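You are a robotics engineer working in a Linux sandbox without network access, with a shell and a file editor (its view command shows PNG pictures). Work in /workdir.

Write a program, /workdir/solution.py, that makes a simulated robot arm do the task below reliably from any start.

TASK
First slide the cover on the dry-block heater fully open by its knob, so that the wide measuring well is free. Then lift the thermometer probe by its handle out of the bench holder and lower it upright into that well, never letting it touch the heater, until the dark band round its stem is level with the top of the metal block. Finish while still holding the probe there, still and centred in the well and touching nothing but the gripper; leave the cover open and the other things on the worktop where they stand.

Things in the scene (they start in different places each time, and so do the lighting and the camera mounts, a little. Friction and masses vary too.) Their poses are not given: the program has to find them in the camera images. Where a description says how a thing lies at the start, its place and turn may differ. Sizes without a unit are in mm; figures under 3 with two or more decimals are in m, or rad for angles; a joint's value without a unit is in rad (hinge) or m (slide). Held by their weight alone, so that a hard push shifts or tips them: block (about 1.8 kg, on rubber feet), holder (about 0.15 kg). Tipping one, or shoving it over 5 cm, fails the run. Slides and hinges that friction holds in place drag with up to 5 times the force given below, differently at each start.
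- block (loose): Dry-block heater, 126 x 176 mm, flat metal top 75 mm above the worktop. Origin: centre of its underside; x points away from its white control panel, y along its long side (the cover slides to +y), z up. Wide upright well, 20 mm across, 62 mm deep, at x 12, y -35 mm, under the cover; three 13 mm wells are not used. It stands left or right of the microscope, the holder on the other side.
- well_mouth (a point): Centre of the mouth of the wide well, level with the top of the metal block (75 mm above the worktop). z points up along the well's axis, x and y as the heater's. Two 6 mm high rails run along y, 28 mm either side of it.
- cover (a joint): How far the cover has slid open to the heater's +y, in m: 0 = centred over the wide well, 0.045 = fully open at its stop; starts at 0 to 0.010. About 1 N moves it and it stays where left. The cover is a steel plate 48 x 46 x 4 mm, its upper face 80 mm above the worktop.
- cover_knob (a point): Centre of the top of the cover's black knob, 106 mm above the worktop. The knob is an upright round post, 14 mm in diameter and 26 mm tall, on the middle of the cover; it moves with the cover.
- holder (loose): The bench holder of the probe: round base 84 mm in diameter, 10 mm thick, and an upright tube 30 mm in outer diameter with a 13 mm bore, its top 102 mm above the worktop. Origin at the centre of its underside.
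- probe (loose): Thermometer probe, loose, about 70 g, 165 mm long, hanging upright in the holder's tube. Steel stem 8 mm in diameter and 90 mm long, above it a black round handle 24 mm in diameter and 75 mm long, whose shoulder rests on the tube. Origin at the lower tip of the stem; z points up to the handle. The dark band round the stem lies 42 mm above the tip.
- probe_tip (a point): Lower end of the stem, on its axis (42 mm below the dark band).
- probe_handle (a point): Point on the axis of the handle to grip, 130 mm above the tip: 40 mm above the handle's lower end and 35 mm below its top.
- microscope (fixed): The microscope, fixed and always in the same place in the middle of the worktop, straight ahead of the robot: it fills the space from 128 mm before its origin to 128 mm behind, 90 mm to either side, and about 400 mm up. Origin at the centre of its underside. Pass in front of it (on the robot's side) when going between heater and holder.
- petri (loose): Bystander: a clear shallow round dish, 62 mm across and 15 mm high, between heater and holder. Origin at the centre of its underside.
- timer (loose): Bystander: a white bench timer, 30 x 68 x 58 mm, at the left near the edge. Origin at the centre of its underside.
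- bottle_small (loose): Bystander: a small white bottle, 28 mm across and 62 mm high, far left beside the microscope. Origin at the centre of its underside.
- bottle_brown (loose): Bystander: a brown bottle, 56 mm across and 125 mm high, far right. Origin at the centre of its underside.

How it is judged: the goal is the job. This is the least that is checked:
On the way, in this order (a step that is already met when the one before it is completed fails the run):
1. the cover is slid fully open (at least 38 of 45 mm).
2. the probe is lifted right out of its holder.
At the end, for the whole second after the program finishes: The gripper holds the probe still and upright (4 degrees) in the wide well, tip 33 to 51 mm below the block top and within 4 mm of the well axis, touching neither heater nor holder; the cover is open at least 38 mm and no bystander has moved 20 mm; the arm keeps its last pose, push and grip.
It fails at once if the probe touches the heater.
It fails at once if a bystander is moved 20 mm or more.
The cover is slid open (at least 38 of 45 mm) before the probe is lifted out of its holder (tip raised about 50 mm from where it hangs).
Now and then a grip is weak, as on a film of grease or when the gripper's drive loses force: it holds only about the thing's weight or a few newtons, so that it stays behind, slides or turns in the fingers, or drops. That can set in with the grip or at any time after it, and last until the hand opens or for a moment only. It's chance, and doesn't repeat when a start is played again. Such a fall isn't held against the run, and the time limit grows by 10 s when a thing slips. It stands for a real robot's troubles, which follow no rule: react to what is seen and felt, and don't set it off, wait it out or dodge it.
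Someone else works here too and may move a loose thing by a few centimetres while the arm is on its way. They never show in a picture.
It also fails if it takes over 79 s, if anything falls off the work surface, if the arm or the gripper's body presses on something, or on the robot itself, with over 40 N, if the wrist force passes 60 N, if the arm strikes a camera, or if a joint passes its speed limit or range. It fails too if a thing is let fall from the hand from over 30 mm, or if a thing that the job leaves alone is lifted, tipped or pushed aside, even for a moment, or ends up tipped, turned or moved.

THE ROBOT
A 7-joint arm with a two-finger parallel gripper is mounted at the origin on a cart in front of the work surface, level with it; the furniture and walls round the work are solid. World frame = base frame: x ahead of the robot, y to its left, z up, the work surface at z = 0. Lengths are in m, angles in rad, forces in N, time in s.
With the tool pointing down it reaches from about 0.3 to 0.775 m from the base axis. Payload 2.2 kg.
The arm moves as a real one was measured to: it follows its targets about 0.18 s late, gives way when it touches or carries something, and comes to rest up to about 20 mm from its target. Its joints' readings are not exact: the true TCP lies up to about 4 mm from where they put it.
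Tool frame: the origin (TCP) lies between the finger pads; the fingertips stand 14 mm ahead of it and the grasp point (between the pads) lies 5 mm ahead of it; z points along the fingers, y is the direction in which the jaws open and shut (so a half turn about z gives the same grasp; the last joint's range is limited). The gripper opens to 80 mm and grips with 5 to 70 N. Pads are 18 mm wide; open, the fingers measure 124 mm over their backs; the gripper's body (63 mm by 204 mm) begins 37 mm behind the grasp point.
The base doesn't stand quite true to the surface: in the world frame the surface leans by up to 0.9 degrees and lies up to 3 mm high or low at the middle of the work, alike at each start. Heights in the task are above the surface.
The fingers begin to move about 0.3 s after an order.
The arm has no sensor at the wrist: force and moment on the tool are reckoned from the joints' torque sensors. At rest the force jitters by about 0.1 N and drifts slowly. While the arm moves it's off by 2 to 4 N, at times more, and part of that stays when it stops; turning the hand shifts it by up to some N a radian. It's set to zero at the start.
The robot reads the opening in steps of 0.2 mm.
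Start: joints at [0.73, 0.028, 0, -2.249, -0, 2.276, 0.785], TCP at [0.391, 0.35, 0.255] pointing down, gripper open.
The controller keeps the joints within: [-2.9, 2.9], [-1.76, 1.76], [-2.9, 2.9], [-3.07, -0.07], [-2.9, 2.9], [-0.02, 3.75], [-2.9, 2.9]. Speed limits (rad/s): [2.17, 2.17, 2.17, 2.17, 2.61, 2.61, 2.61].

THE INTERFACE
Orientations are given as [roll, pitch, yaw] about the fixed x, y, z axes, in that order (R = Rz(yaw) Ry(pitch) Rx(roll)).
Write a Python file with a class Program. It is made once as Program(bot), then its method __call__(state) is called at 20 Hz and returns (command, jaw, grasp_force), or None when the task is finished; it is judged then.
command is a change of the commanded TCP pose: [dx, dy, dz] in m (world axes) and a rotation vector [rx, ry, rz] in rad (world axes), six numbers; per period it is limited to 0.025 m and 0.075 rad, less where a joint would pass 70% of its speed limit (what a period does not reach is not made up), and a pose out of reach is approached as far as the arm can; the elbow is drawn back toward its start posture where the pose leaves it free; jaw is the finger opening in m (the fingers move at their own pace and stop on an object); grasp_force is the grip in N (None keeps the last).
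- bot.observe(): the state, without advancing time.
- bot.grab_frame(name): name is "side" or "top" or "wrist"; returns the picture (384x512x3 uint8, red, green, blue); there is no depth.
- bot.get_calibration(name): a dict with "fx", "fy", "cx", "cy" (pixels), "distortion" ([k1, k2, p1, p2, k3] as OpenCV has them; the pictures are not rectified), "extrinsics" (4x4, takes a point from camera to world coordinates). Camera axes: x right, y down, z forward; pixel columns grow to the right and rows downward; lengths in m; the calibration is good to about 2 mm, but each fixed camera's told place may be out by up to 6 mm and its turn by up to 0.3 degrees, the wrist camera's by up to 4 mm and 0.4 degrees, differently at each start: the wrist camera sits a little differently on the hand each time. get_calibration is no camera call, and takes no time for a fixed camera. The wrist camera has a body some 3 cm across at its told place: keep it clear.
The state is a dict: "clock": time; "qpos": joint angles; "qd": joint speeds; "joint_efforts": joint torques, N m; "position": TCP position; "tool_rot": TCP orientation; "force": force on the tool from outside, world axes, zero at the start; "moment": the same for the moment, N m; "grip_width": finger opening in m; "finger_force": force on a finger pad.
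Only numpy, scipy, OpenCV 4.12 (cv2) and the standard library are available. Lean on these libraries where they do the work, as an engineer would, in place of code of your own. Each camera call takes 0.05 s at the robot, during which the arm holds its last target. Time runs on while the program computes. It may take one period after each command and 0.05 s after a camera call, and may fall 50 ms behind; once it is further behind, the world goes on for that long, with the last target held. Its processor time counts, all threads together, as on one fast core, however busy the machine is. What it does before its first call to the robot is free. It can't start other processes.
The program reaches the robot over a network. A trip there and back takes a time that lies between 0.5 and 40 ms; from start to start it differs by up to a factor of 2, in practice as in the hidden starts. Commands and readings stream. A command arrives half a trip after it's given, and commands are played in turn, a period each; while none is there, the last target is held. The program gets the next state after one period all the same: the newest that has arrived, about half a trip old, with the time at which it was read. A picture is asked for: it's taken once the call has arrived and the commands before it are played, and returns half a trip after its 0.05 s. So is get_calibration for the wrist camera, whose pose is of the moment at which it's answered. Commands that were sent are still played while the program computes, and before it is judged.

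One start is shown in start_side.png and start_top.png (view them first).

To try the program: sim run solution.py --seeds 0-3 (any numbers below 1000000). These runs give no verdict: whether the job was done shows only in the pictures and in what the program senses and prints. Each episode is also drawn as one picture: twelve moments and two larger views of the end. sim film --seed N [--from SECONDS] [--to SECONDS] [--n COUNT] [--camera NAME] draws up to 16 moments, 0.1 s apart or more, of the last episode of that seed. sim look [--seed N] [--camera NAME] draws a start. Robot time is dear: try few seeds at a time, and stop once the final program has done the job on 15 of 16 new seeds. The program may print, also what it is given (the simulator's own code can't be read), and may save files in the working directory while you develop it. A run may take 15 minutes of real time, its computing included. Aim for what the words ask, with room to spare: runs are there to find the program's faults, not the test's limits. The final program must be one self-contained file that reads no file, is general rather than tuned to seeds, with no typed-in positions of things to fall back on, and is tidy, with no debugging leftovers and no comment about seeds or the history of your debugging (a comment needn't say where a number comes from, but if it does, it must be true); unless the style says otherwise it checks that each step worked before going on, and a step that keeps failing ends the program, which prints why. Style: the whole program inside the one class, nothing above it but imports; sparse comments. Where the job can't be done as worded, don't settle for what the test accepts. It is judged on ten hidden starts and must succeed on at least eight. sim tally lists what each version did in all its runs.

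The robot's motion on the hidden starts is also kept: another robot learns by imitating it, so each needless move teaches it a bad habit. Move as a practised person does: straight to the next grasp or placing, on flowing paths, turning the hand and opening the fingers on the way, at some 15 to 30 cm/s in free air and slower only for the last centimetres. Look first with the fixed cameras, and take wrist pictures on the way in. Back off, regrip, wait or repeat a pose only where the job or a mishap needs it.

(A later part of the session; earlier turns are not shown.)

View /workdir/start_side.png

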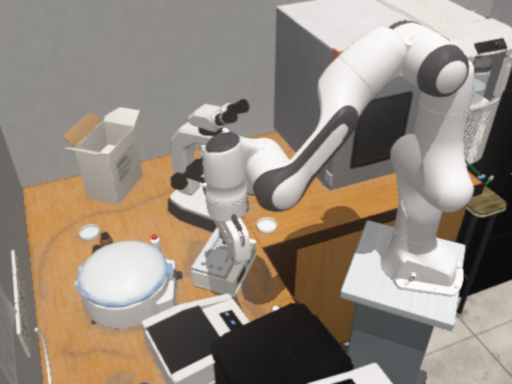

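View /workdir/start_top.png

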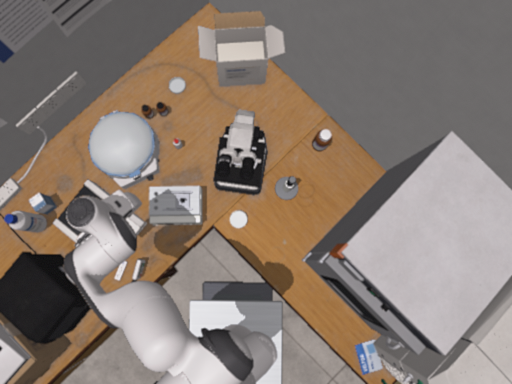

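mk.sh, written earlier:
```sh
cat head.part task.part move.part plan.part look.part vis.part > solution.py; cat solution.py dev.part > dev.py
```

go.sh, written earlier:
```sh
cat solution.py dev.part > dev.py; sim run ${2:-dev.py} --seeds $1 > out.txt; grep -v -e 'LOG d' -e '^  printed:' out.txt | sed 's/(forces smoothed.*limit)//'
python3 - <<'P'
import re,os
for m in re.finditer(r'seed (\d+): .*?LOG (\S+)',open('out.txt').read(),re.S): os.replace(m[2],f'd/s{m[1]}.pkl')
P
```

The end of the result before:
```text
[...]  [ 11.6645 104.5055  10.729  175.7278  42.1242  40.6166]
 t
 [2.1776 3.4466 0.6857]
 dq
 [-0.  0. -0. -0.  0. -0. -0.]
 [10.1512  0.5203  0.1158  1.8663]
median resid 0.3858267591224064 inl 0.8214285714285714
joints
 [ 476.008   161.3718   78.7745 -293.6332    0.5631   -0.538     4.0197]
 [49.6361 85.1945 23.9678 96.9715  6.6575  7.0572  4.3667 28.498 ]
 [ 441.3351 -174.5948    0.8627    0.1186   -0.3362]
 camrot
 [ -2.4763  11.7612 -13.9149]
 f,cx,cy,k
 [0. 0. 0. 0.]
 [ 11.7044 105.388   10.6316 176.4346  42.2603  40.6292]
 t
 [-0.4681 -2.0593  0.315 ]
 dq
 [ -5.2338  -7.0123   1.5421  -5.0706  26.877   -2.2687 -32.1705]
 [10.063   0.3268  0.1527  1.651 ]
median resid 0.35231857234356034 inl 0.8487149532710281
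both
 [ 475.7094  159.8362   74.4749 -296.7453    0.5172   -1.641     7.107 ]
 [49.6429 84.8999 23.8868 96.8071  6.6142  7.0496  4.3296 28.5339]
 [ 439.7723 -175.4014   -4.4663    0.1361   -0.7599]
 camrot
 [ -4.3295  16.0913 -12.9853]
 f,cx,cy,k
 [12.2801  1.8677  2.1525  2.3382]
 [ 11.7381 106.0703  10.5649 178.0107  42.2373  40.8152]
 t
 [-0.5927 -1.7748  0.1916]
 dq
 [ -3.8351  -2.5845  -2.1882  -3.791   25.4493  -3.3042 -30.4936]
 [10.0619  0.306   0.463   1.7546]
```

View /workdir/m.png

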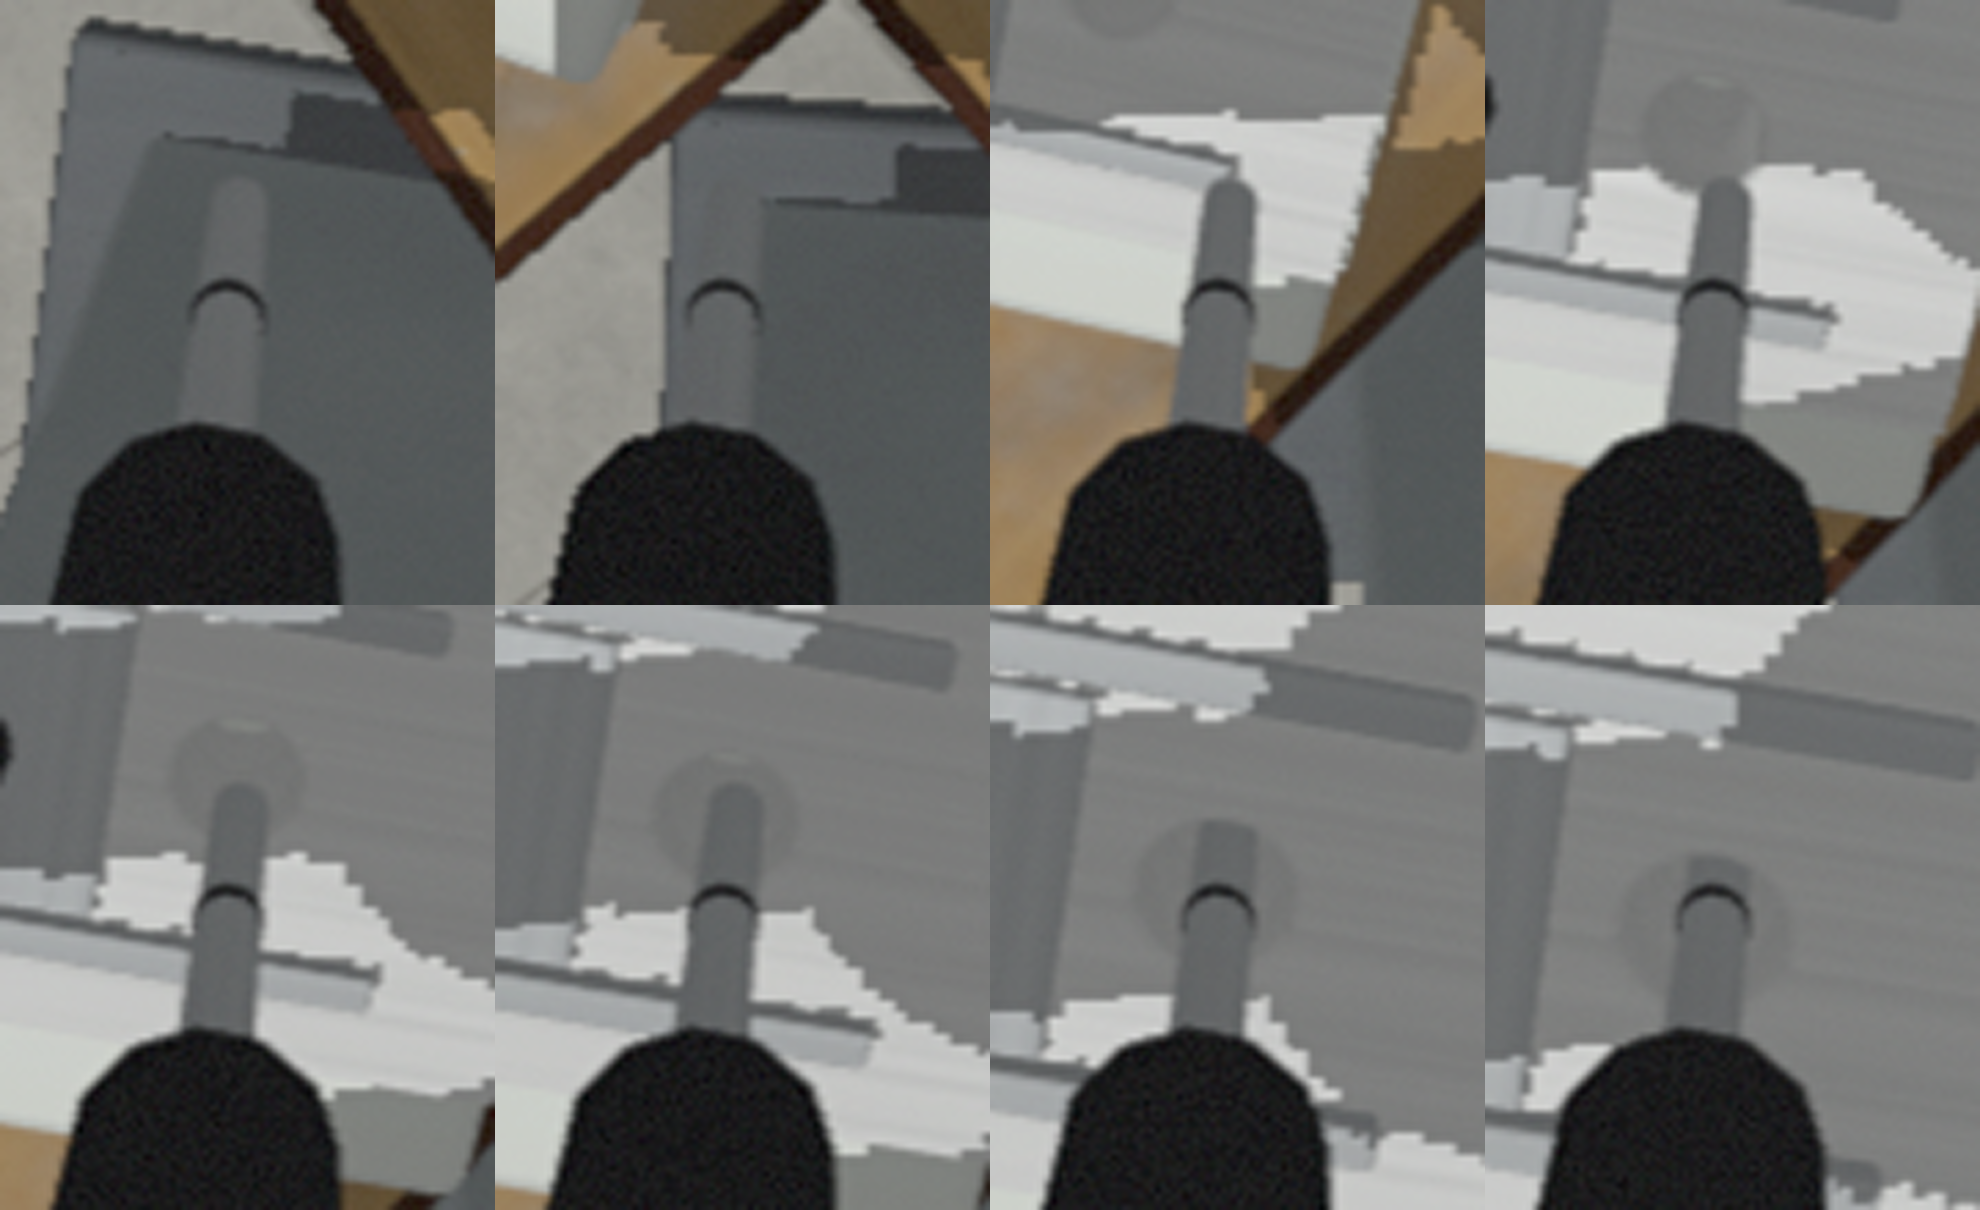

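```bash
cd /workdir; cat > t5.py <<'E'
from an import *
R=load(0)
for i,t,n,f,T,ws in R['f']:
    if (n[:3]=='hol' and i>8) or (n[:3]=='pro' and i in(18,19)):
        w=v.view_of(*R['v'][i]);w.pose=T;p=f['pose']
        o,rot=(p[:3]+[*p[3:],.012],np.eye(3)) if n[0]=='h' else (v.tip_in_hand(p),v.probe_axes(p))
        e=(T[:3,3]-o)@rot;e[2]=0;e/=norm(e)
        for r,z in((.0118,np.arange(.085,.17,.00025)),(.004,np.arange(.03,.055,.00025))):
            g=v.sample(w.image,v.project(w,o+(e*r+np.outer(z,[0,0,1]))@rot.T)[None])[0].sum(1);d=np.convolve(g,[1,1,1,0,-1,-1,-1],'same');d[:4]=d[-4:]=0
            print(i,n[:4],[(round(z[k]*1e3,1).item(),int(d[k])) for k in range(6,len(z)-6) if abs(d[k])>50 and abs(d[k])==abs(d[k-6:k+7]).max()])
E
python3 t5.py
```

```text
9 hold [(93.8, -460), (149.0, 211), (154.3, -219), (167.3, 204)]
9 hold []
10 hold [(94.8, -263), (148.8, 91), (154.0, -100), (167.0, 133)]
10 hold [(45.0, 169)]
11 hold [(94.5, -457), (149.5, 162), (155.3, -223), (166.5, 197)]
11 hold []
12 hold [(93.8, -580), (149.8, 235), (155.0, -240), (166.0, 218)]
12 hold []
18 prob [(93.5, -276), (151.8, 281), (156.5, -299), (166.3, 283)]
18 prob [(40.0, -172), (43.5, 226)]
19 prob [(93.5, -267), (151.5, 265), (156.3, -290), (166.3, 270)]
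19 prob [(39.8, -180), (43.5, 227)]
```

```bash
cd /workdir; python3 - <<'E'
def sub(fn,a,b,new):
    s=open(fn).read();i=s.index(a);j=s.index(b,i) if b else len(s);open(fn,'w').write(s[:i]+new+s[j:])
def rep(fn,a,b):
    s=open(fn).read();assert a in s,a;open(fn,'w').write(s.replace(a,b))
sub('head.part',"    DARK, LIGHT","    PAD_EDGES",'''    DARK, LIGHT, GREY, ANY, STRIPE = range(5)  # how an outline stands out from its surroundings

''')
sub('vis.part',"    @staticmethod\n    def heater_axes","    def pad_outline",'''    @staticmethod
    def heater_axes(pose):
        return Rotation.from_euler("zxy", pose[[3, 5, 6]]).as_matrix()

    def heater_outline(self, pose, eye):
        """pose: well mouth (3), yaw, cover travel, tilt (2). The knob comes first."""
        rot = self.heater_axes(pose)
        parts = [self.post((eye - pose[:3]) @ rot, [0, pose[4]], 0.007, 0.0045, 0.029, self.DARK, 4, 6, 10),
                 self.arc([0, 0, 0], 0.01, self.DARK, 30 if self.well_shows else 0),
                 self.line([0.0497, -0.05, 0], [0.0497, 0.12, 0], [1, 0, 0], self.LIGHT, 16),
                 self.line([-0.048, -0.05, 0], [0.048, -0.05, 0], [0, -1, 0], self.LIGHT, 10),
                 self.line([-0.048, 0.12, 0], [0.048, 0.12, 0], [0, 1, 0], self.LIGHT, 8)]
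        parts += [self.arc([x, 0.097, 0], 0.0066, self.DARK, 10) for x in (-0.0228, 0.0012, 0.0252)]
        return self.placed(parts, pose[:3], rot)

    @staticmethod
    def holder_axes(pose):
        return Rotation.from_euler("xy", pose[5:]).as_matrix()

    def handle_parts(self, eye, upto):
        """The handle's silhouette and grey ring, with the probe's tip as origin."""
        parts = [self.post(eye, [0, 0], 0.0118, 0.094, upto, self.DARK, 10, 10)]
        for height, outward in ((0.1502, 1), (0.1552, -1)):
            parts.append(self.arc([0, 0, height], 0.0118, self.DARK, 5, np.arctan2(eye[1], eye[0]), 0.9))
            parts[-1][:, 6:9] = 0, 0, outward
        return parts

    def holder_outline(self, pose, eye):
        """pose: centre of the underside (3), sideways offset of the probe (2), tilt (2)."""
        rot = self.holder_axes(pose)
        eye = (eye - pose[:3]) @ rot
        if self.held is None:
            tip = [*pose[3:5], 0.012]
            cap = self.arc([0, 0, 0.165], 0.0106, self.ANY, 14)
            parts = [self.placed([*self.handle_parts(eye - tip, 0.148), cap], tip, np.eye(3))]
        else:
            parts = [self.arc([0, 0, 0.102], 0.0065, self.DARK, 16), self.arc([0, 0, 0.102], 0.015, self.LIGHT, 24)]
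        parts.append(self.arc([0, 0, 0.005], 0.0422, self.GREY, 32, np.arctan2(eye[1], eye[0]), 2.4))
        return self.placed(parts, pose[:3], rot)

    @staticmethod
    def probe_axes(pose):
        return Rotation.from_euler("xy", [np.pi + pose[4], pose[3]]).as_matrix()

    def probe_outline(self, pose, eye):
        """pose, in the tool frame: the point of the handle meant to be gripped (3), pitch, roll."""
        rot, tip = self.probe_axes(pose), self.tip_in_hand(pose)
        eye = (eye - tip) @ rot
        band = self.arc([0, 0, self.BAND], 0.0041, self.STRIPE, 12, np.arctan2(eye[1], eye[0]), 1.2)
        return self.placed([band, *self.handle_parts(eye, 0.122)], tip, rot)

    def tip_in_hand(self, pose):
        return pose[:3] - self.STICK_OUT * self.probe_axes(pose)[:, 2]

''')
rep('vis.part',"rows = rows[rows[:, 9] != self.ANY]","rows = rows[rows[:, 9] < self.ANY]")
rep('vis.part',"each tried at all the shifts in its xy plane","each tried at all the shifts")
rep('vis.part','''        kind = kind[:, None]
''','''        kind = kind[:, None]
        dip = (total[:, 4:] + total[:, :-4]) / 2 - total[:, 2:-2]
        strength = np.where(kind == self.STRIPE, dip / 2, strength)
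''')
rep('vis.part',"(peak > 10)","(peak > 8)")
sub('look.part',"    def locate",None,'''    def locate(self, view, outline, pose, spread, turns=(0,)):
        """Fits a thing near where it was last seen, or else further off, in case someone has moved it."""
        for reach, step, blur, turns in ((0.012, 0.002, 2, (0,)), (0.06, 0.003, 3, turns)):
            start = self.search(view, outline, pose + np.outer(turns, np.eye(7)[3]), self.grid(reach, reach, step), blur)
            fit = self.refine(view, outline, start, spread, start * [1, 1, 1, 1, 1, 0.7, 0.7], (6, 4, 3, 2))
            if fit.share > 0.6 and fit.matched[:24].sum() >= 9:
                return fit.pose
        return None

    def track_heater(self, view, cover_spread=0.002):
        pose = self.locate(self.without_probe(view), self.heater_outline, self.heater,
                           [0.01, 0.01, 0.003, 0.05, cover_spread, 0.012, 0.012], (-0.24, -0.12, 0, 0.12, 0.24))
        if pose is not None:
            self.heater = pose
        return pose is not None

    def track_holder(self, view):
        pose = self.locate(self.without_probe(view), self.holder_outline, self.holder * [1, 1, 1, 0, 0, 1, 1],
                           [0.01, 0.01, 0.003, 0.0005, 0.0005, 0.012, 0.012])
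        if pose is not None:
            self.holder = pose
        return pose is not None

    def track_probe(self, view, band_shows=True):
        view, start = self.from_hand(view), self.held
        for slipped in (False, True):
            if slipped:
                turned = self.held + np.outer(np.linspace(-0.3, 0.3, 11), np.eye(5)[3])
                start = self.search(view, self.probe_outline, turned, self.grid(0.008, 0.03, 0.002)[:, [0, 2, 1]], 2)
            fit = self.refine(view, self.probe_outline, start, [0.001, 0.001, 0.003, 0.03, 0.01], reaches=(7, 4, 3, 2))
            if fit.matched[12:22].mean() > 0.55 and fit.share > 0.55 and (fit.matched[:12].mean() > 0.55 or not band_shows):
                self.held = fit.pose
                return True
        return False

''')
sub('look.part',"        return view\n\n    def blank_fingers","    def locate",'''        return view

    def look_past_fingers(self):
        view = self.look()
        gap = self.state["grip_width"] / 2 - 0.001
        for side in (-1, 1):
            self.blank(view, [(x, side * (gap + y), z) for x in (-0.011, 0.01)
                              for y, z in ((0, 0.015), (0.018, 0.015), (0, -0.005), (0.025, -0.03), (0.045, -0.03))])
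        view.clear[int(self.project(self.from_hand(view), np.array([-0.012, 0, -0.004]))[1]):] = 0
        return view

    def without_probe(self, view):
        view = SimpleNamespace(**{**vars(view), "clear": view.clear.copy()})
        if self.held is not None:
            for radius, low, high in ((0.0055, -0.002, 0.09), (0.013, 0.09, 0.165)):
                rims = [self.arc([0, 0, z], radius, self.ANY, 12) for z in (low, high)]
                self.blank(view, self.placed(rims, self.tip_in_hand(self.held), self.probe_axes(self.held))[:, :3])
        return view

''')
sub('move.part',"    def follow",None,'''    def follow(self, corners, speed, steer):
        """Moves along a path. steer(done, left) gives a speed limit and a shift of the path, or None to break off."""
        path, along = self.flowing(corners)
        bend = norm(np.gradient(np.gradient(path * self.METRIC, along, axis=0), along, axis=0), axis=1)
        allowed = np.minimum(speed ** 2, 0.9 / (bend + 1e-6))
        allowed[-1] = 0.015 ** 2
        allowed = np.sqrt(np.minimum.accumulate((allowed + 0.9 * along)[::-1])[::-1] - 0.9 * along)
        pose_at = interp1d(along, path, axis=0)
        done, pace, last = 0.0, 0.0, self.now - 0.05
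        while done < along[-1]:
            order = steer(done, along[-1] - done)
            if order is None:
                return False
            elapsed, last = min(self.now - last, 0.15), self.now
            pace = min(pace + 0.6 * elapsed, order[0], np.interp(done + pace * elapsed / 2, along, allowed))
            done = min(done + pace * elapsed, along[-1])
            self.aim = pose_at(done) + order[1]
            yield self.servo()
        return True

    def above(self, pose, height):
        """A hand pose backed off along the fingers, or straight up with the probe in hand."""
        back = -self.hand_axes(pose).as_matrix()[:, 2] if self.held is None else np.array([0, 0, 1])
        return pose + np.r_[back * height / back[2], 0, 0, 0]

    def reach(self, goal, track, rise, drop, gate, slow, tolerance):
        """Rises, crosses over and comes down on goal(), which track keeps up to date from wrist pictures.

        The hand goes on past the height gate only when the target is freshly seen and lined up.
        """
        planned = goal()
        corners = [self.aim, *self.crossing(self.above(self.aim, rise), self.above(planned, drop)), planned]
        gate = norm(self.above(planned, gate) - planned)
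        shift, passed, seen_at, deadline = np.zeros(6), False, -np.inf, np.inf

        def steer(done, left):
            nonlocal shift, passed, seen_at, deadline
            near = left < drop + 0.11
            if self.picture_due:
                view = self.look_past_fingers()
                if self.held is not None and not self.grip_holds(view):
                    return None
                if near and track(view):
                    seen_at = self.now
            wait = 0.2 if near else 0.35 if self.held is not None else np.inf
            self.picture_due = self.now - self.looked_at > wait - 0.01 and left > 0.006

            change = 0.5 * (goal() - planned - shift) * near
            shift = shift + change / max(1, norm(change * self.METRIC) / 0.006)
            miss = self.error_from(goal())[:3]
            miss = norm(miss - (self.above(planned, miss[2]) - planned)[:3])
            if not passed and left < gate + 0.012:
                passed = self.now - seen_at < 0.5 and miss < tolerance
                deadline = np.inf if passed else min(deadline, self.now + 3.5)
            if self.now > deadline or (passed and miss > 2 * tolerance):
                print(f"{self.now:.1f} s: not lined up with the target")
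                return None
            limit = np.sqrt(slow ** 2 + 0.5 * max(left - gate - 0.01, 0))
            if not passed:
                limit = min(limit, 7 * max(left - gate, 0))
            if self.held is not None and done < rise - 0.04:
                limit = min(limit, 0.035 + 2 * done)
            return limit, shift

        arrived = yield from self.follow(corners, 0.27, steer)
        self.picture_due = False
        return arrived

''')
rep('move.part',"def servo(self, lead=0.0)","def servo(self)")
rep('move.part',"+ lead * velocity","+ 0.045 * self.picture_due * velocity")
rep('head.part',"        self.well_shows = False\n        self.seen_at = self.looked_at = -np.inf\n","        self.well_shows = self.picture_due = False\n        self.looked_at = -np.inf\n")
sub('task.part',"        yield from self.open_cover()","    def survey",'''        yield self.servo()
        yield from self.insist(self.open_cover, "the cover would not open")
        yield from self.insist(self.dip_probe, "the probe could not be brought into the well")

    @staticmethod
    def insist(step, complaint, tries=3):
        for _ in range(tries):
            if (yield from step()):
                return
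        raise RuntimeError(complaint)

''')
rep('task.part',"* y, 0, 0, 0] for","* y, 0, 0, 0, 0, 0] for")
rep('task.part',"[0.01, 0.01, 0.002, 0.0005, 0.0005]","[0.01, 0.01] + [0.001] * 5")
sub('task.part',"    def knob",None,'''    def knob(self, travel):
        yaw = self.heater[3]
        return self.heater[:3] + [-travel * np.sin(yaw), travel * np.cos(yaw), 0.024]

    def handle(self):
        return self.holder[:3] + self.holder_axes(self.holder) @ [*self.holder[3:5], 0.012 + self.STICK_OUT]

    def dip_points(self):
        return [self.heater[:3] + [0, 0, self.STICK_OUT + up] for up in (-self.BAND, 0, 0.045)]

    def tip(self):
        return self.readings[-1][1][:3] @ [*self.tip_in_hand(self.held), 1]

    def grasp_goal(self, point, stops, yaw):
        """A function giving the hand pose at point(); its posture is chosen anew if the thing is moved."""
        chosen_at, angles = np.full(3, np.inf), None

        def goal():
            nonlocal chosen_at, angles, yaw
            if norm(point() - chosen_at) > 0.017:
                (yaw, *_), lean = self.posture(stops(), yaw)
                chosen_at, angles = point(), [yaw, lean, 0]
            return np.r_[point(), angles]

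        return goal

    def upright_at(self, tip, yaw):
        pose = np.array([0, 0, 0, yaw, self.held[3], -self.held[4]])
        pose[:3] = tip - self.hand_axes(pose).apply(self.tip_in_hand(self.held) - [0, 0, self.PAD])
        return pose

    def open_cover(self):
        self.jaw, self.squeeze = 0.04, 30.0
        goal = self.grasp_goal(lambda: self.knob(self.heater[4]),
                               lambda: [[self.knob(t) + [0, 0, up] for t in (0, self.TRAVEL) for up in (0, 0.03)]],
                               self.aim[3])
        rise = max(self.heater[2] + 0.06 - self.aim[2], 0)
        if not (yield from self.reach(goal, self.track_heater, rise, 0.065, 0.028, 0.08, 0.005)):
            return False
        yield from self.grip(0)
        if abs(self.state["grip_width"] - 0.014) < 0.003:
            yield from self.slide_cover()
        yield from self.grip(0.04)
        view = self.look_past_fingers()
        travels = self.heater + np.outer(np.arange(0, 0.047, 0.0015) - self.heater[4], np.eye(7)[4])
        self.heater = self.search(view, self.heater_outline, travels, self.grid(0.003, 0.003, 0.001), 2)
        self.well_shows = self.track_heater(view, 0.005) and self.heater[4] > self.TRAVEL - 0.003
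        if not self.well_shows:
            print(f"{self.now:.1f} s: the cover is not seen fully open")
        return self.well_shows

    def slide_cover(self):
        """Draws the gripped knob along the rails until it stands against the stop."""
        along = np.r_[self.knob(1) - self.knob(0), 0, 0, 0]
        start, trim, stroke = self.hand_pose(), self.trim, self.TRAVEL - self.heater[4]
        progress = deque([-1], maxlen=4)

        def steer(done, left):
            progress.append((self.hand_pose() - start) @ along - stroke)
            if progress[-1] > 0.005 or (progress[-1] > -0.001 and np.ptp(progress) < 0.001):
                return None
            return max(0.018, 8 * (stroke - done)), 0

        yield from self.follow([self.aim, self.aim + (stroke + 0.016) * along], 0.09, steer)
        self.aim = self.aim + ((self.hand_pose() - self.aim) @ along) * along
        self.trim = trim

    def take_probe(self):
        self.jaw, self.squeeze = 0.055, 40.0
        goal = self.grasp_goal(self.handle, lambda: [[self.handle() + [0, 0, up] for up in (0, 0.05, 0.11)],
                                                     self.dip_points()], self.aim[3])
        if not (yield from self.reach(goal, self.track_holder, 0.055, 0.085, 0.05, 0.1, 0.005)):
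            return False
        yield from self.grip(0)
        if abs(self.state["grip_width"] - 0.024) < 0.003:
            grasped = np.linalg.solve(self.readings[-1][1], [*self.handle(), 1])
            self.held = np.array([grasped[0], 0, grasped[2], self.hand_pose()[4], 0])
            if self.track_probe(self.look_past_fingers(), band_shows=False):
                self.gripped, self.unseen = self.held, 0
                return True
        print(f"{self.now:.1f} s: the handle is not in the fingers")
        self.held = None
        yield from self.grip(0.055)
        return False

    def grip_holds(self, view):
        tip = self.tip()
        in_holder = norm((tip - self.holder[:3])[:2]) < 0.02 and tip[2] < self.holder[2] + 0.09
        self.unseen = 0 if self.track_probe(view, not in_holder) else self.unseen + 1
        return self.unseen < 3 and self.state["grip_width"] > 0.018

    def dip_probe(self):
        if self.held is None:
            yield from self.insist(self.take_probe, "the probe could not be gripped")
        (yaw,), _ = self.posture([self.dip_points()], self.aim[3], [self.held[3]])

        def goal():
            return self.upright_at(self.heater[:3] - [0, 0, self.BAND], yaw)

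        def track(view):
            return self.unseen == 0 and self.track_heater(view) and self.heater[4] > 0.039

        rise = max(self.holder[2] + 0.142 - self.tip()[2], 0)
        if not (yield from self.reach(goal, track, rise, 0.105, 0.056, 0.045, 0.0018)):
            return False
        yield from self.pause(0.6)
        view = self.look_past_fingers()
        return self.grip_holds(view) and track(view) and norm(self.error_from(goal())[:2]) < 0.0025

''')
E
sh mk.sh; sh go.sh 2,4,16,22; python3 -c "
from an import *
I=[]
for s in (2,4,16,22):
    R=load(s);print(s);fits(R);n=len(R['v']);I+=[frame(R,i) for i in (4,10,n-6,n-1)]
curves(R);mont(I,4)"
```

View /workdir/m.png

```text
seed 2: ran (15.06 s, 0.42 s of it while the program computed)
  peaks : {'wrist_N': 10.07, 'joint_speed': 0.39}; upsets: ['block was moved 19 mm at 1.4 s']
    /workdir/dev.py:725: RuntimeWarning: invalid value encountered in sqrt
      merit = (peak > before) * (peak >= after) * (peak > 8) * fits[:, 1:-1] * np.sqrt(contrast)
    Stopped at 13.7 s: the probe could not be brought into the well
seed 4: ran (14.72 s, 0.42 s of it while the program computed)
  peaks : {'wrist_N': 8.51, 'joint_speed': 0.53}
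    /workdir/dev.py:725: RuntimeWarning: invalid value encountered in sqrt
      merit = (peak > before) * (peak >= after) * (peak > 8) * fits[:, 1:-1] * np.sqrt(contrast)
    Stopped at 13.3 s: the probe could not be brought into the well
seed 16: ran (17.69 s, 0.62 s of it while the program computed)
  peaks : {'wrist_N': 5.39, 'joint_speed': 0.5}; upsets: ['block was moved 20 mm at 3.1 s']
    /workdir/dev.py:725: RuntimeWarning: invalid value encountered in sqrt
      merit = (peak > before) * (peak >= after) * (peak > 8) * fits[:, 1:-1] * np.sqrt(contrast)
    Stopped at 16.3 s: the probe could not be brought into the well
seed 22: ran (15.54 s, 0.39 s of it while the program computed)
  peaks : {'wrist_N': 6.4, 'joint_speed': 0.41}
    /workdir/dev.py:725: RuntimeWarning: invalid value encountered in sqrt
      merit = (peak > before) * (peak >= after) * (peak > 8) * fits[:, 1:-1] * np.sqrt(contrast)
    Stopped at 14.2 s: the probe could not be brought into the well
seed 2 drawn, picture: /workdir/pics/film_9_2.png
seed 4 drawn, picture: /workdir/pics/film_9_4.png
seed 16 drawn, picture: /workdir/pics/film_9_16.png
seed 22 drawn, picture: /workdir/pics/film_9_22.png
4 run
2
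0 0.10 pad_ou -4.4 0.3 0.2 | 0.67 64
1 0.10 heater 460.5 165.9 75.3 -253.2 5.1 0.0 -0.0 | 0.95 88
1 0.10 holder 509.1 -222.2 0.0 0.4 -0.5 0.0 0.0 | 0.85 86
2 1.25 heater 455.3 156.7 79.9 -281.7 6.7 -17.2 -8.1 | 0.92 87
3 1.58 heater 449.2 156.1 79.1 -285.5 6.5 -18.2 -0.5 | 0.49 84
3 1.58 heater 472.7 149.3 79.4 -280.7 6.8 -22.0 -7.1 | 0.88 86
4 1.92 heater 473.8 150.7 77.4 -280.7 6.9 -20.5 -4.3 | 0.93 83
5 2.25 heater 473.5 152.1 77.8 -280.8 6.8 -18.6 -1.2 | 0.85 80
6 2.58 heater 473.2 152.4 77.5 -280.0 6.6 -20.3 0.6 | 0.80 81
7 6.08 heater 472.1 153.7 77.7 -273.2 44.4 -22.7 -6.7 | 0.80 80
8 8.16 holder 501.4 -234.1 1.2 0.0 0.0 -10.2 3.3 | 0.86 73
9 8.49 holder 501.3 -234.2 -1.5 0.1 0.0 -18.9 6.5 | 0.88 86
10 8.82 holder 500.4 -230.9 -2.7 0.3 0.0 -18.1 11.3 | 0.93 86
11 9.16 holder 500.9 -229.4 -1.6 0.3 0.1 -17.4 14.2 | 0.93 86
12 10.34 probe_ -0.9 -0.1 3.5 3.6 2.5 | 0.73 45
13 10.83 probe_ -0.8 -0.1 3.4 3.0 1.4 | 0.73 45
14 11.32 probe_ -0.6 -0.1 3.1 0.2 2.4 | 0.73 45
15 11.80 probe_ -0.5 -0.0 2.9 -1.5 3.6 | 0.73 45
15 11.80 probe_ -4.2 -0.5 7.7 36.2 2.0 | 0.57 46
16 12.28 probe_ -0.5 -0.1 2.9 -1.4 2.5 | 0.73 45
16 12.28 probe_ -4.2 -0.6 7.8 37.8 1.5 | 0.57 46
17 12.77 probe_ -0.5 -0.1 3.0 0.2 2.6 | 0.73 45
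17 12.77 probe_ -4.2 -0.6 7.7 38.3 1.8 | 0.61 46
18 13.25 probe_ -0.3 0.0 2.8 -1.5 2.7 | 0.73 45
18 13.25 probe_ -4.2 -0.6 7.8 38.3 2.2 | 0.57 46
19 13.74 probe_ -0.3 0.0 2.8 -1.6 2.8 | 0.73 45
19 13.74 probe_ -4.2 -0.5 7.8 38.2 2.5 | 0.59 46
4
0 0.09 pad_ou -1.2 -0.1 3.0 | 0.92 64
1 0.09 heater 481.9 179.6 75.3 -260.6 6.1 0.0 -0.0 | 0.93 88
1 0.09 holder 566.6 -220.5 -0.0 0.1 -0.3 0.0 -0.0 | 0.90 86
2 1.25 heater 488.9 171.7 79.1 -279.9 8.1 -14.4 -8.5 | 0.94 88
3 1.58 heater 489.3 173.3 78.1 -279.9 8.1 -16.4 -9.7 | 0.78 83
4 1.91 heater 489.0 176.4 77.6 -279.5 8.3 -15.7 -2.9 | 0.85 81
5 2.23 heater 488.7 177.1 77.4 -280.4 8.0 -18.1 -1.1 | 0.86 77
6 5.32 heater 487.5 178.1 77.9 -278.9 44.8 -23.3 -5.3 | 0.73 71
7 7.88 holder 571.6 -233.5 0.4 0.1 0.1 -13.5 9.2 | 0.92 76
8 8.21 holder 572.1 -232.3 0.1 0.1 0.0 -14.0 10.8 | 0.93 86
9 8.53 holder 569.8 -229.4 -1.1 -0.0 -0.0 -15.3 12.5 | 0.95 86
10 8.86 holder 570.7 -228.1 -0.9 -0.0 -0.0 -15.6 12.7 | 0.97 86
11 10.04 probe_ -1.2 -0.0 4.1 -1.2 4.1 | 0.70 44
12 10.53 probe_ -1.4 -0.1 4.3 0.6 5.2 | 0.68 44
13 11.01 probe_ -1.5 -0.0 4.4 1.8 5.9 | 0.73 44
14 11.48 probe_ -1.5 -0.0 4.5 1.8 6.3 | 0.73 44
14 11.48 probe_ -6.8 -0.9 12.0 53.7 4.8 | 0.57 46
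15 11.96 probe_ -1.6 -0.0 4.6 2.5 5.9 | 0.73 44
15 11.96 probe_ -6.8 -1.0 11.9 52.1 4.6 | 0.57 46
16 12.44 probe_ -1.6 -0.1 4.5 1.3 5.5 | 0.73 44
16 12.44 probe_ -6.8 -1.0 11.8 52.6 5.1 | 0.57 46
17 12.93 probe_ -1.5 0.0 4.5 2.3 6.0 | 0.73 44
17 12.93 probe_ -6.8 -0.9 11.9 53.0 5.2 | 0.54 46
18 13.41 probe_ -1.6 0.0 4.6 3.1 5.9 | 0.70 44
18 13.41 probe_ -6.8 -0.9 11.8 52.4 4.9 | 0.61 46
16
0 0.11 pad_ou -3.5 -0.9 -2.5 | 0.86 64
1 0.11 heater 583.5 -307.1 75.3 -95.1 7.1 -0.0 -0.0 | 0.97 88
1 0.11 holder 502.4 244.6 -0.0 0.0 -0.0 0.0 -0.0 | 0.81 86
2 3.34 heater 577.4 -311.7 77.5 -129.8 8.5 -14.1 6.4 | 0.41 73
2 3.34 heater 601.1 -314.3 78.6 -128.1 8.1 -6.4 3.4 | 0.64 43
3 3.67 heater 604.1 -314.7 78.1 -125.2 8.0 -15.9 1.2 | 0.79 76
4 4.01 heater 603.4 -312.9 75.4 -131.9 7.8 -18.7 3.4 | 0.86 85
5 4.34 heater 605.1 -310.6 75.7 -129.6 7.1 -24.0 2.6 | 0.80 79
6 7.68 heater 604.6 -309.1 76.4 -125.7 44.9 -25.3 -7.6 | 0.63 79
7 10.82 holder 510.3 237.0 0.3 0.0 0.0 -0.1 0.5 | 0.35 20
7 10.82 holder 510.3 237.0 0.4 0.0 0.0 -0.1 0.5 | 0.35 20
8 11.16 holder 508.8 239.7 -2.1 0.1 -0.1 -11.9 -3.8 | 0.80 86
9 11.50 holder 508.3 240.5 0.4 -0.1 0.0 -12.7 -7.9 | 0.98 86
10 11.83 holder 507.9 242.1 1.2 -0.1 -0.0 -13.3 -6.0 | 1.00 86
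11 12.97 probe_ -1.9 -0.2 4.9 0.3 4.5 | 0.70 46
12 13.46 probe_ -2.0 -0.2 5.0 1.3 5.5 | 0.72 46
13 13.94 probe_ -2.0 -0.2 5.0 2.3 6.7 | 0.72 46
14 14.43 probe_ -2.1 -0.2 5.1 2.9 6.1 | 0.74 46
14 14.43 probe_ -5.7 -0.6 9.6 41.6 6.3 | 0.57 46
15 14.92 probe_ -2.0 -0.2 5.0 2.4 6.5 | 0.74 46
15 14.92 probe_ -5.6 -0.7 9.5 40.9 6.2 | 0.50 46
16 15.40 probe_ -2.0 -0.2 5.0 3.5 7.5 | 0.74 46
16 15.40 probe_ -5.6 -0.7 9.6 41.1 7.3 | 0.48 46
17 15.88 probe_ -2.1 -0.2 5.1 3.7 6.8 | 0.72 46
17 15.88 probe_ -5.6 -0.6 9.5 42.1 6.3 | 0.54 46
18 16.38 probe_ -2.0 -0.2 5.0 1.5 7.0 | 0.74 46
18 16.38 probe_ -5.6 -0.6 9.5 40.4 6.9 | 0.54 46
22
0 0.09 pad_ou -3.4 0.3 1.0 | 0.98 64
1 0.09 heater 426.5 -218.7 75.3 85.5 4.7 -0.0 -0.0 | 0.94 88
1 0.09 holder 518.8 250.2 -0.0 0.2 0.1 0.0 0.0 | 0.87 86
2 2.60 heater 425.8 -220.8 78.1 64.4 3.7 -18.5 -1.6 | 0.97 87
3 2.92 heater 427.0 -219.8 76.8 65.0 3.4 -20.9 -3.1 | 0.86 80
4 3.25 heater 428.0 -218.6 75.8 63.0 3.4 -13.1 -1.6 | 0.88 84
5 3.58 heater 428.4 -218.1 75.6 63.5 3.4 -8.9 -3.5 | 0.78 83
6 6.80 heater 428.1 -216.6 76.1 66.0 45.0 -7.1 -11.7 | 0.83 81
7 8.76 holder 524.7 241.7 0.8 0.0 0.0 0.6 0.5 | 0.35 22
7 8.76 holder 524.7 241.6 0.8 0.0 0.0 0.6 0.4 | 0.33 22
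8 9.08 holder 524.3 243.4 2.1 -0.1 0.3 -11.2 -11.5 | 0.83 86
9 9.41 holder 523.4 244.9 1.0 -0.2 -0.1 -10.3 -11.8 | 0.97 86
10 9.73 holder 522.7 246.3 1.1 -0.2 -0.1 -9.8 -10.3 | 0.95 86
11 10.91 probe_ -2.0 -0.2 4.9 4.4 3.1 | 0.71 45
12 11.38 probe_ -2.1 -0.2 5.1 7.6 4.0 | 0.71 45
13 11.86 probe_ -2.2 -0.2 5.2 8.0 4.7 | 0.71 45
14 12.33 probe_ -2.3 -0.2 5.3 9.1 4.5 | 0.73 45
14 12.33 probe_ -7.6 -0.8 12.4 63.3 4.3 | 0.48 46
15 12.81 probe_ -2.2 -0.1 5.2 8.8 4.9 | 0.71 45
15 12.81 probe_ -7.7 -0.8 12.4 64.2 4.6 | 0.39 46
16 13.28 probe_ -2.2 -0.1 5.1 8.9 4.8 | 0.71 45
16 13.28 probe_ -7.7 -0.8 12.4 64.9 4.6 | 0.46 46
17 13.76 probe_ -2.2 -0.2 5.1 7.5 4.4 | 0.73 45
17 13.76 probe_ -7.7 -0.9 12.5 64.5 5.7 | 0.43 46
18 14.23 probe_ -2.2 -0.2 5.2 8.2 4.5 | 0.73 45
18 14.23 probe_ -7.7 -0.8 12.4 64.8 5.3 | 0.43 46
```

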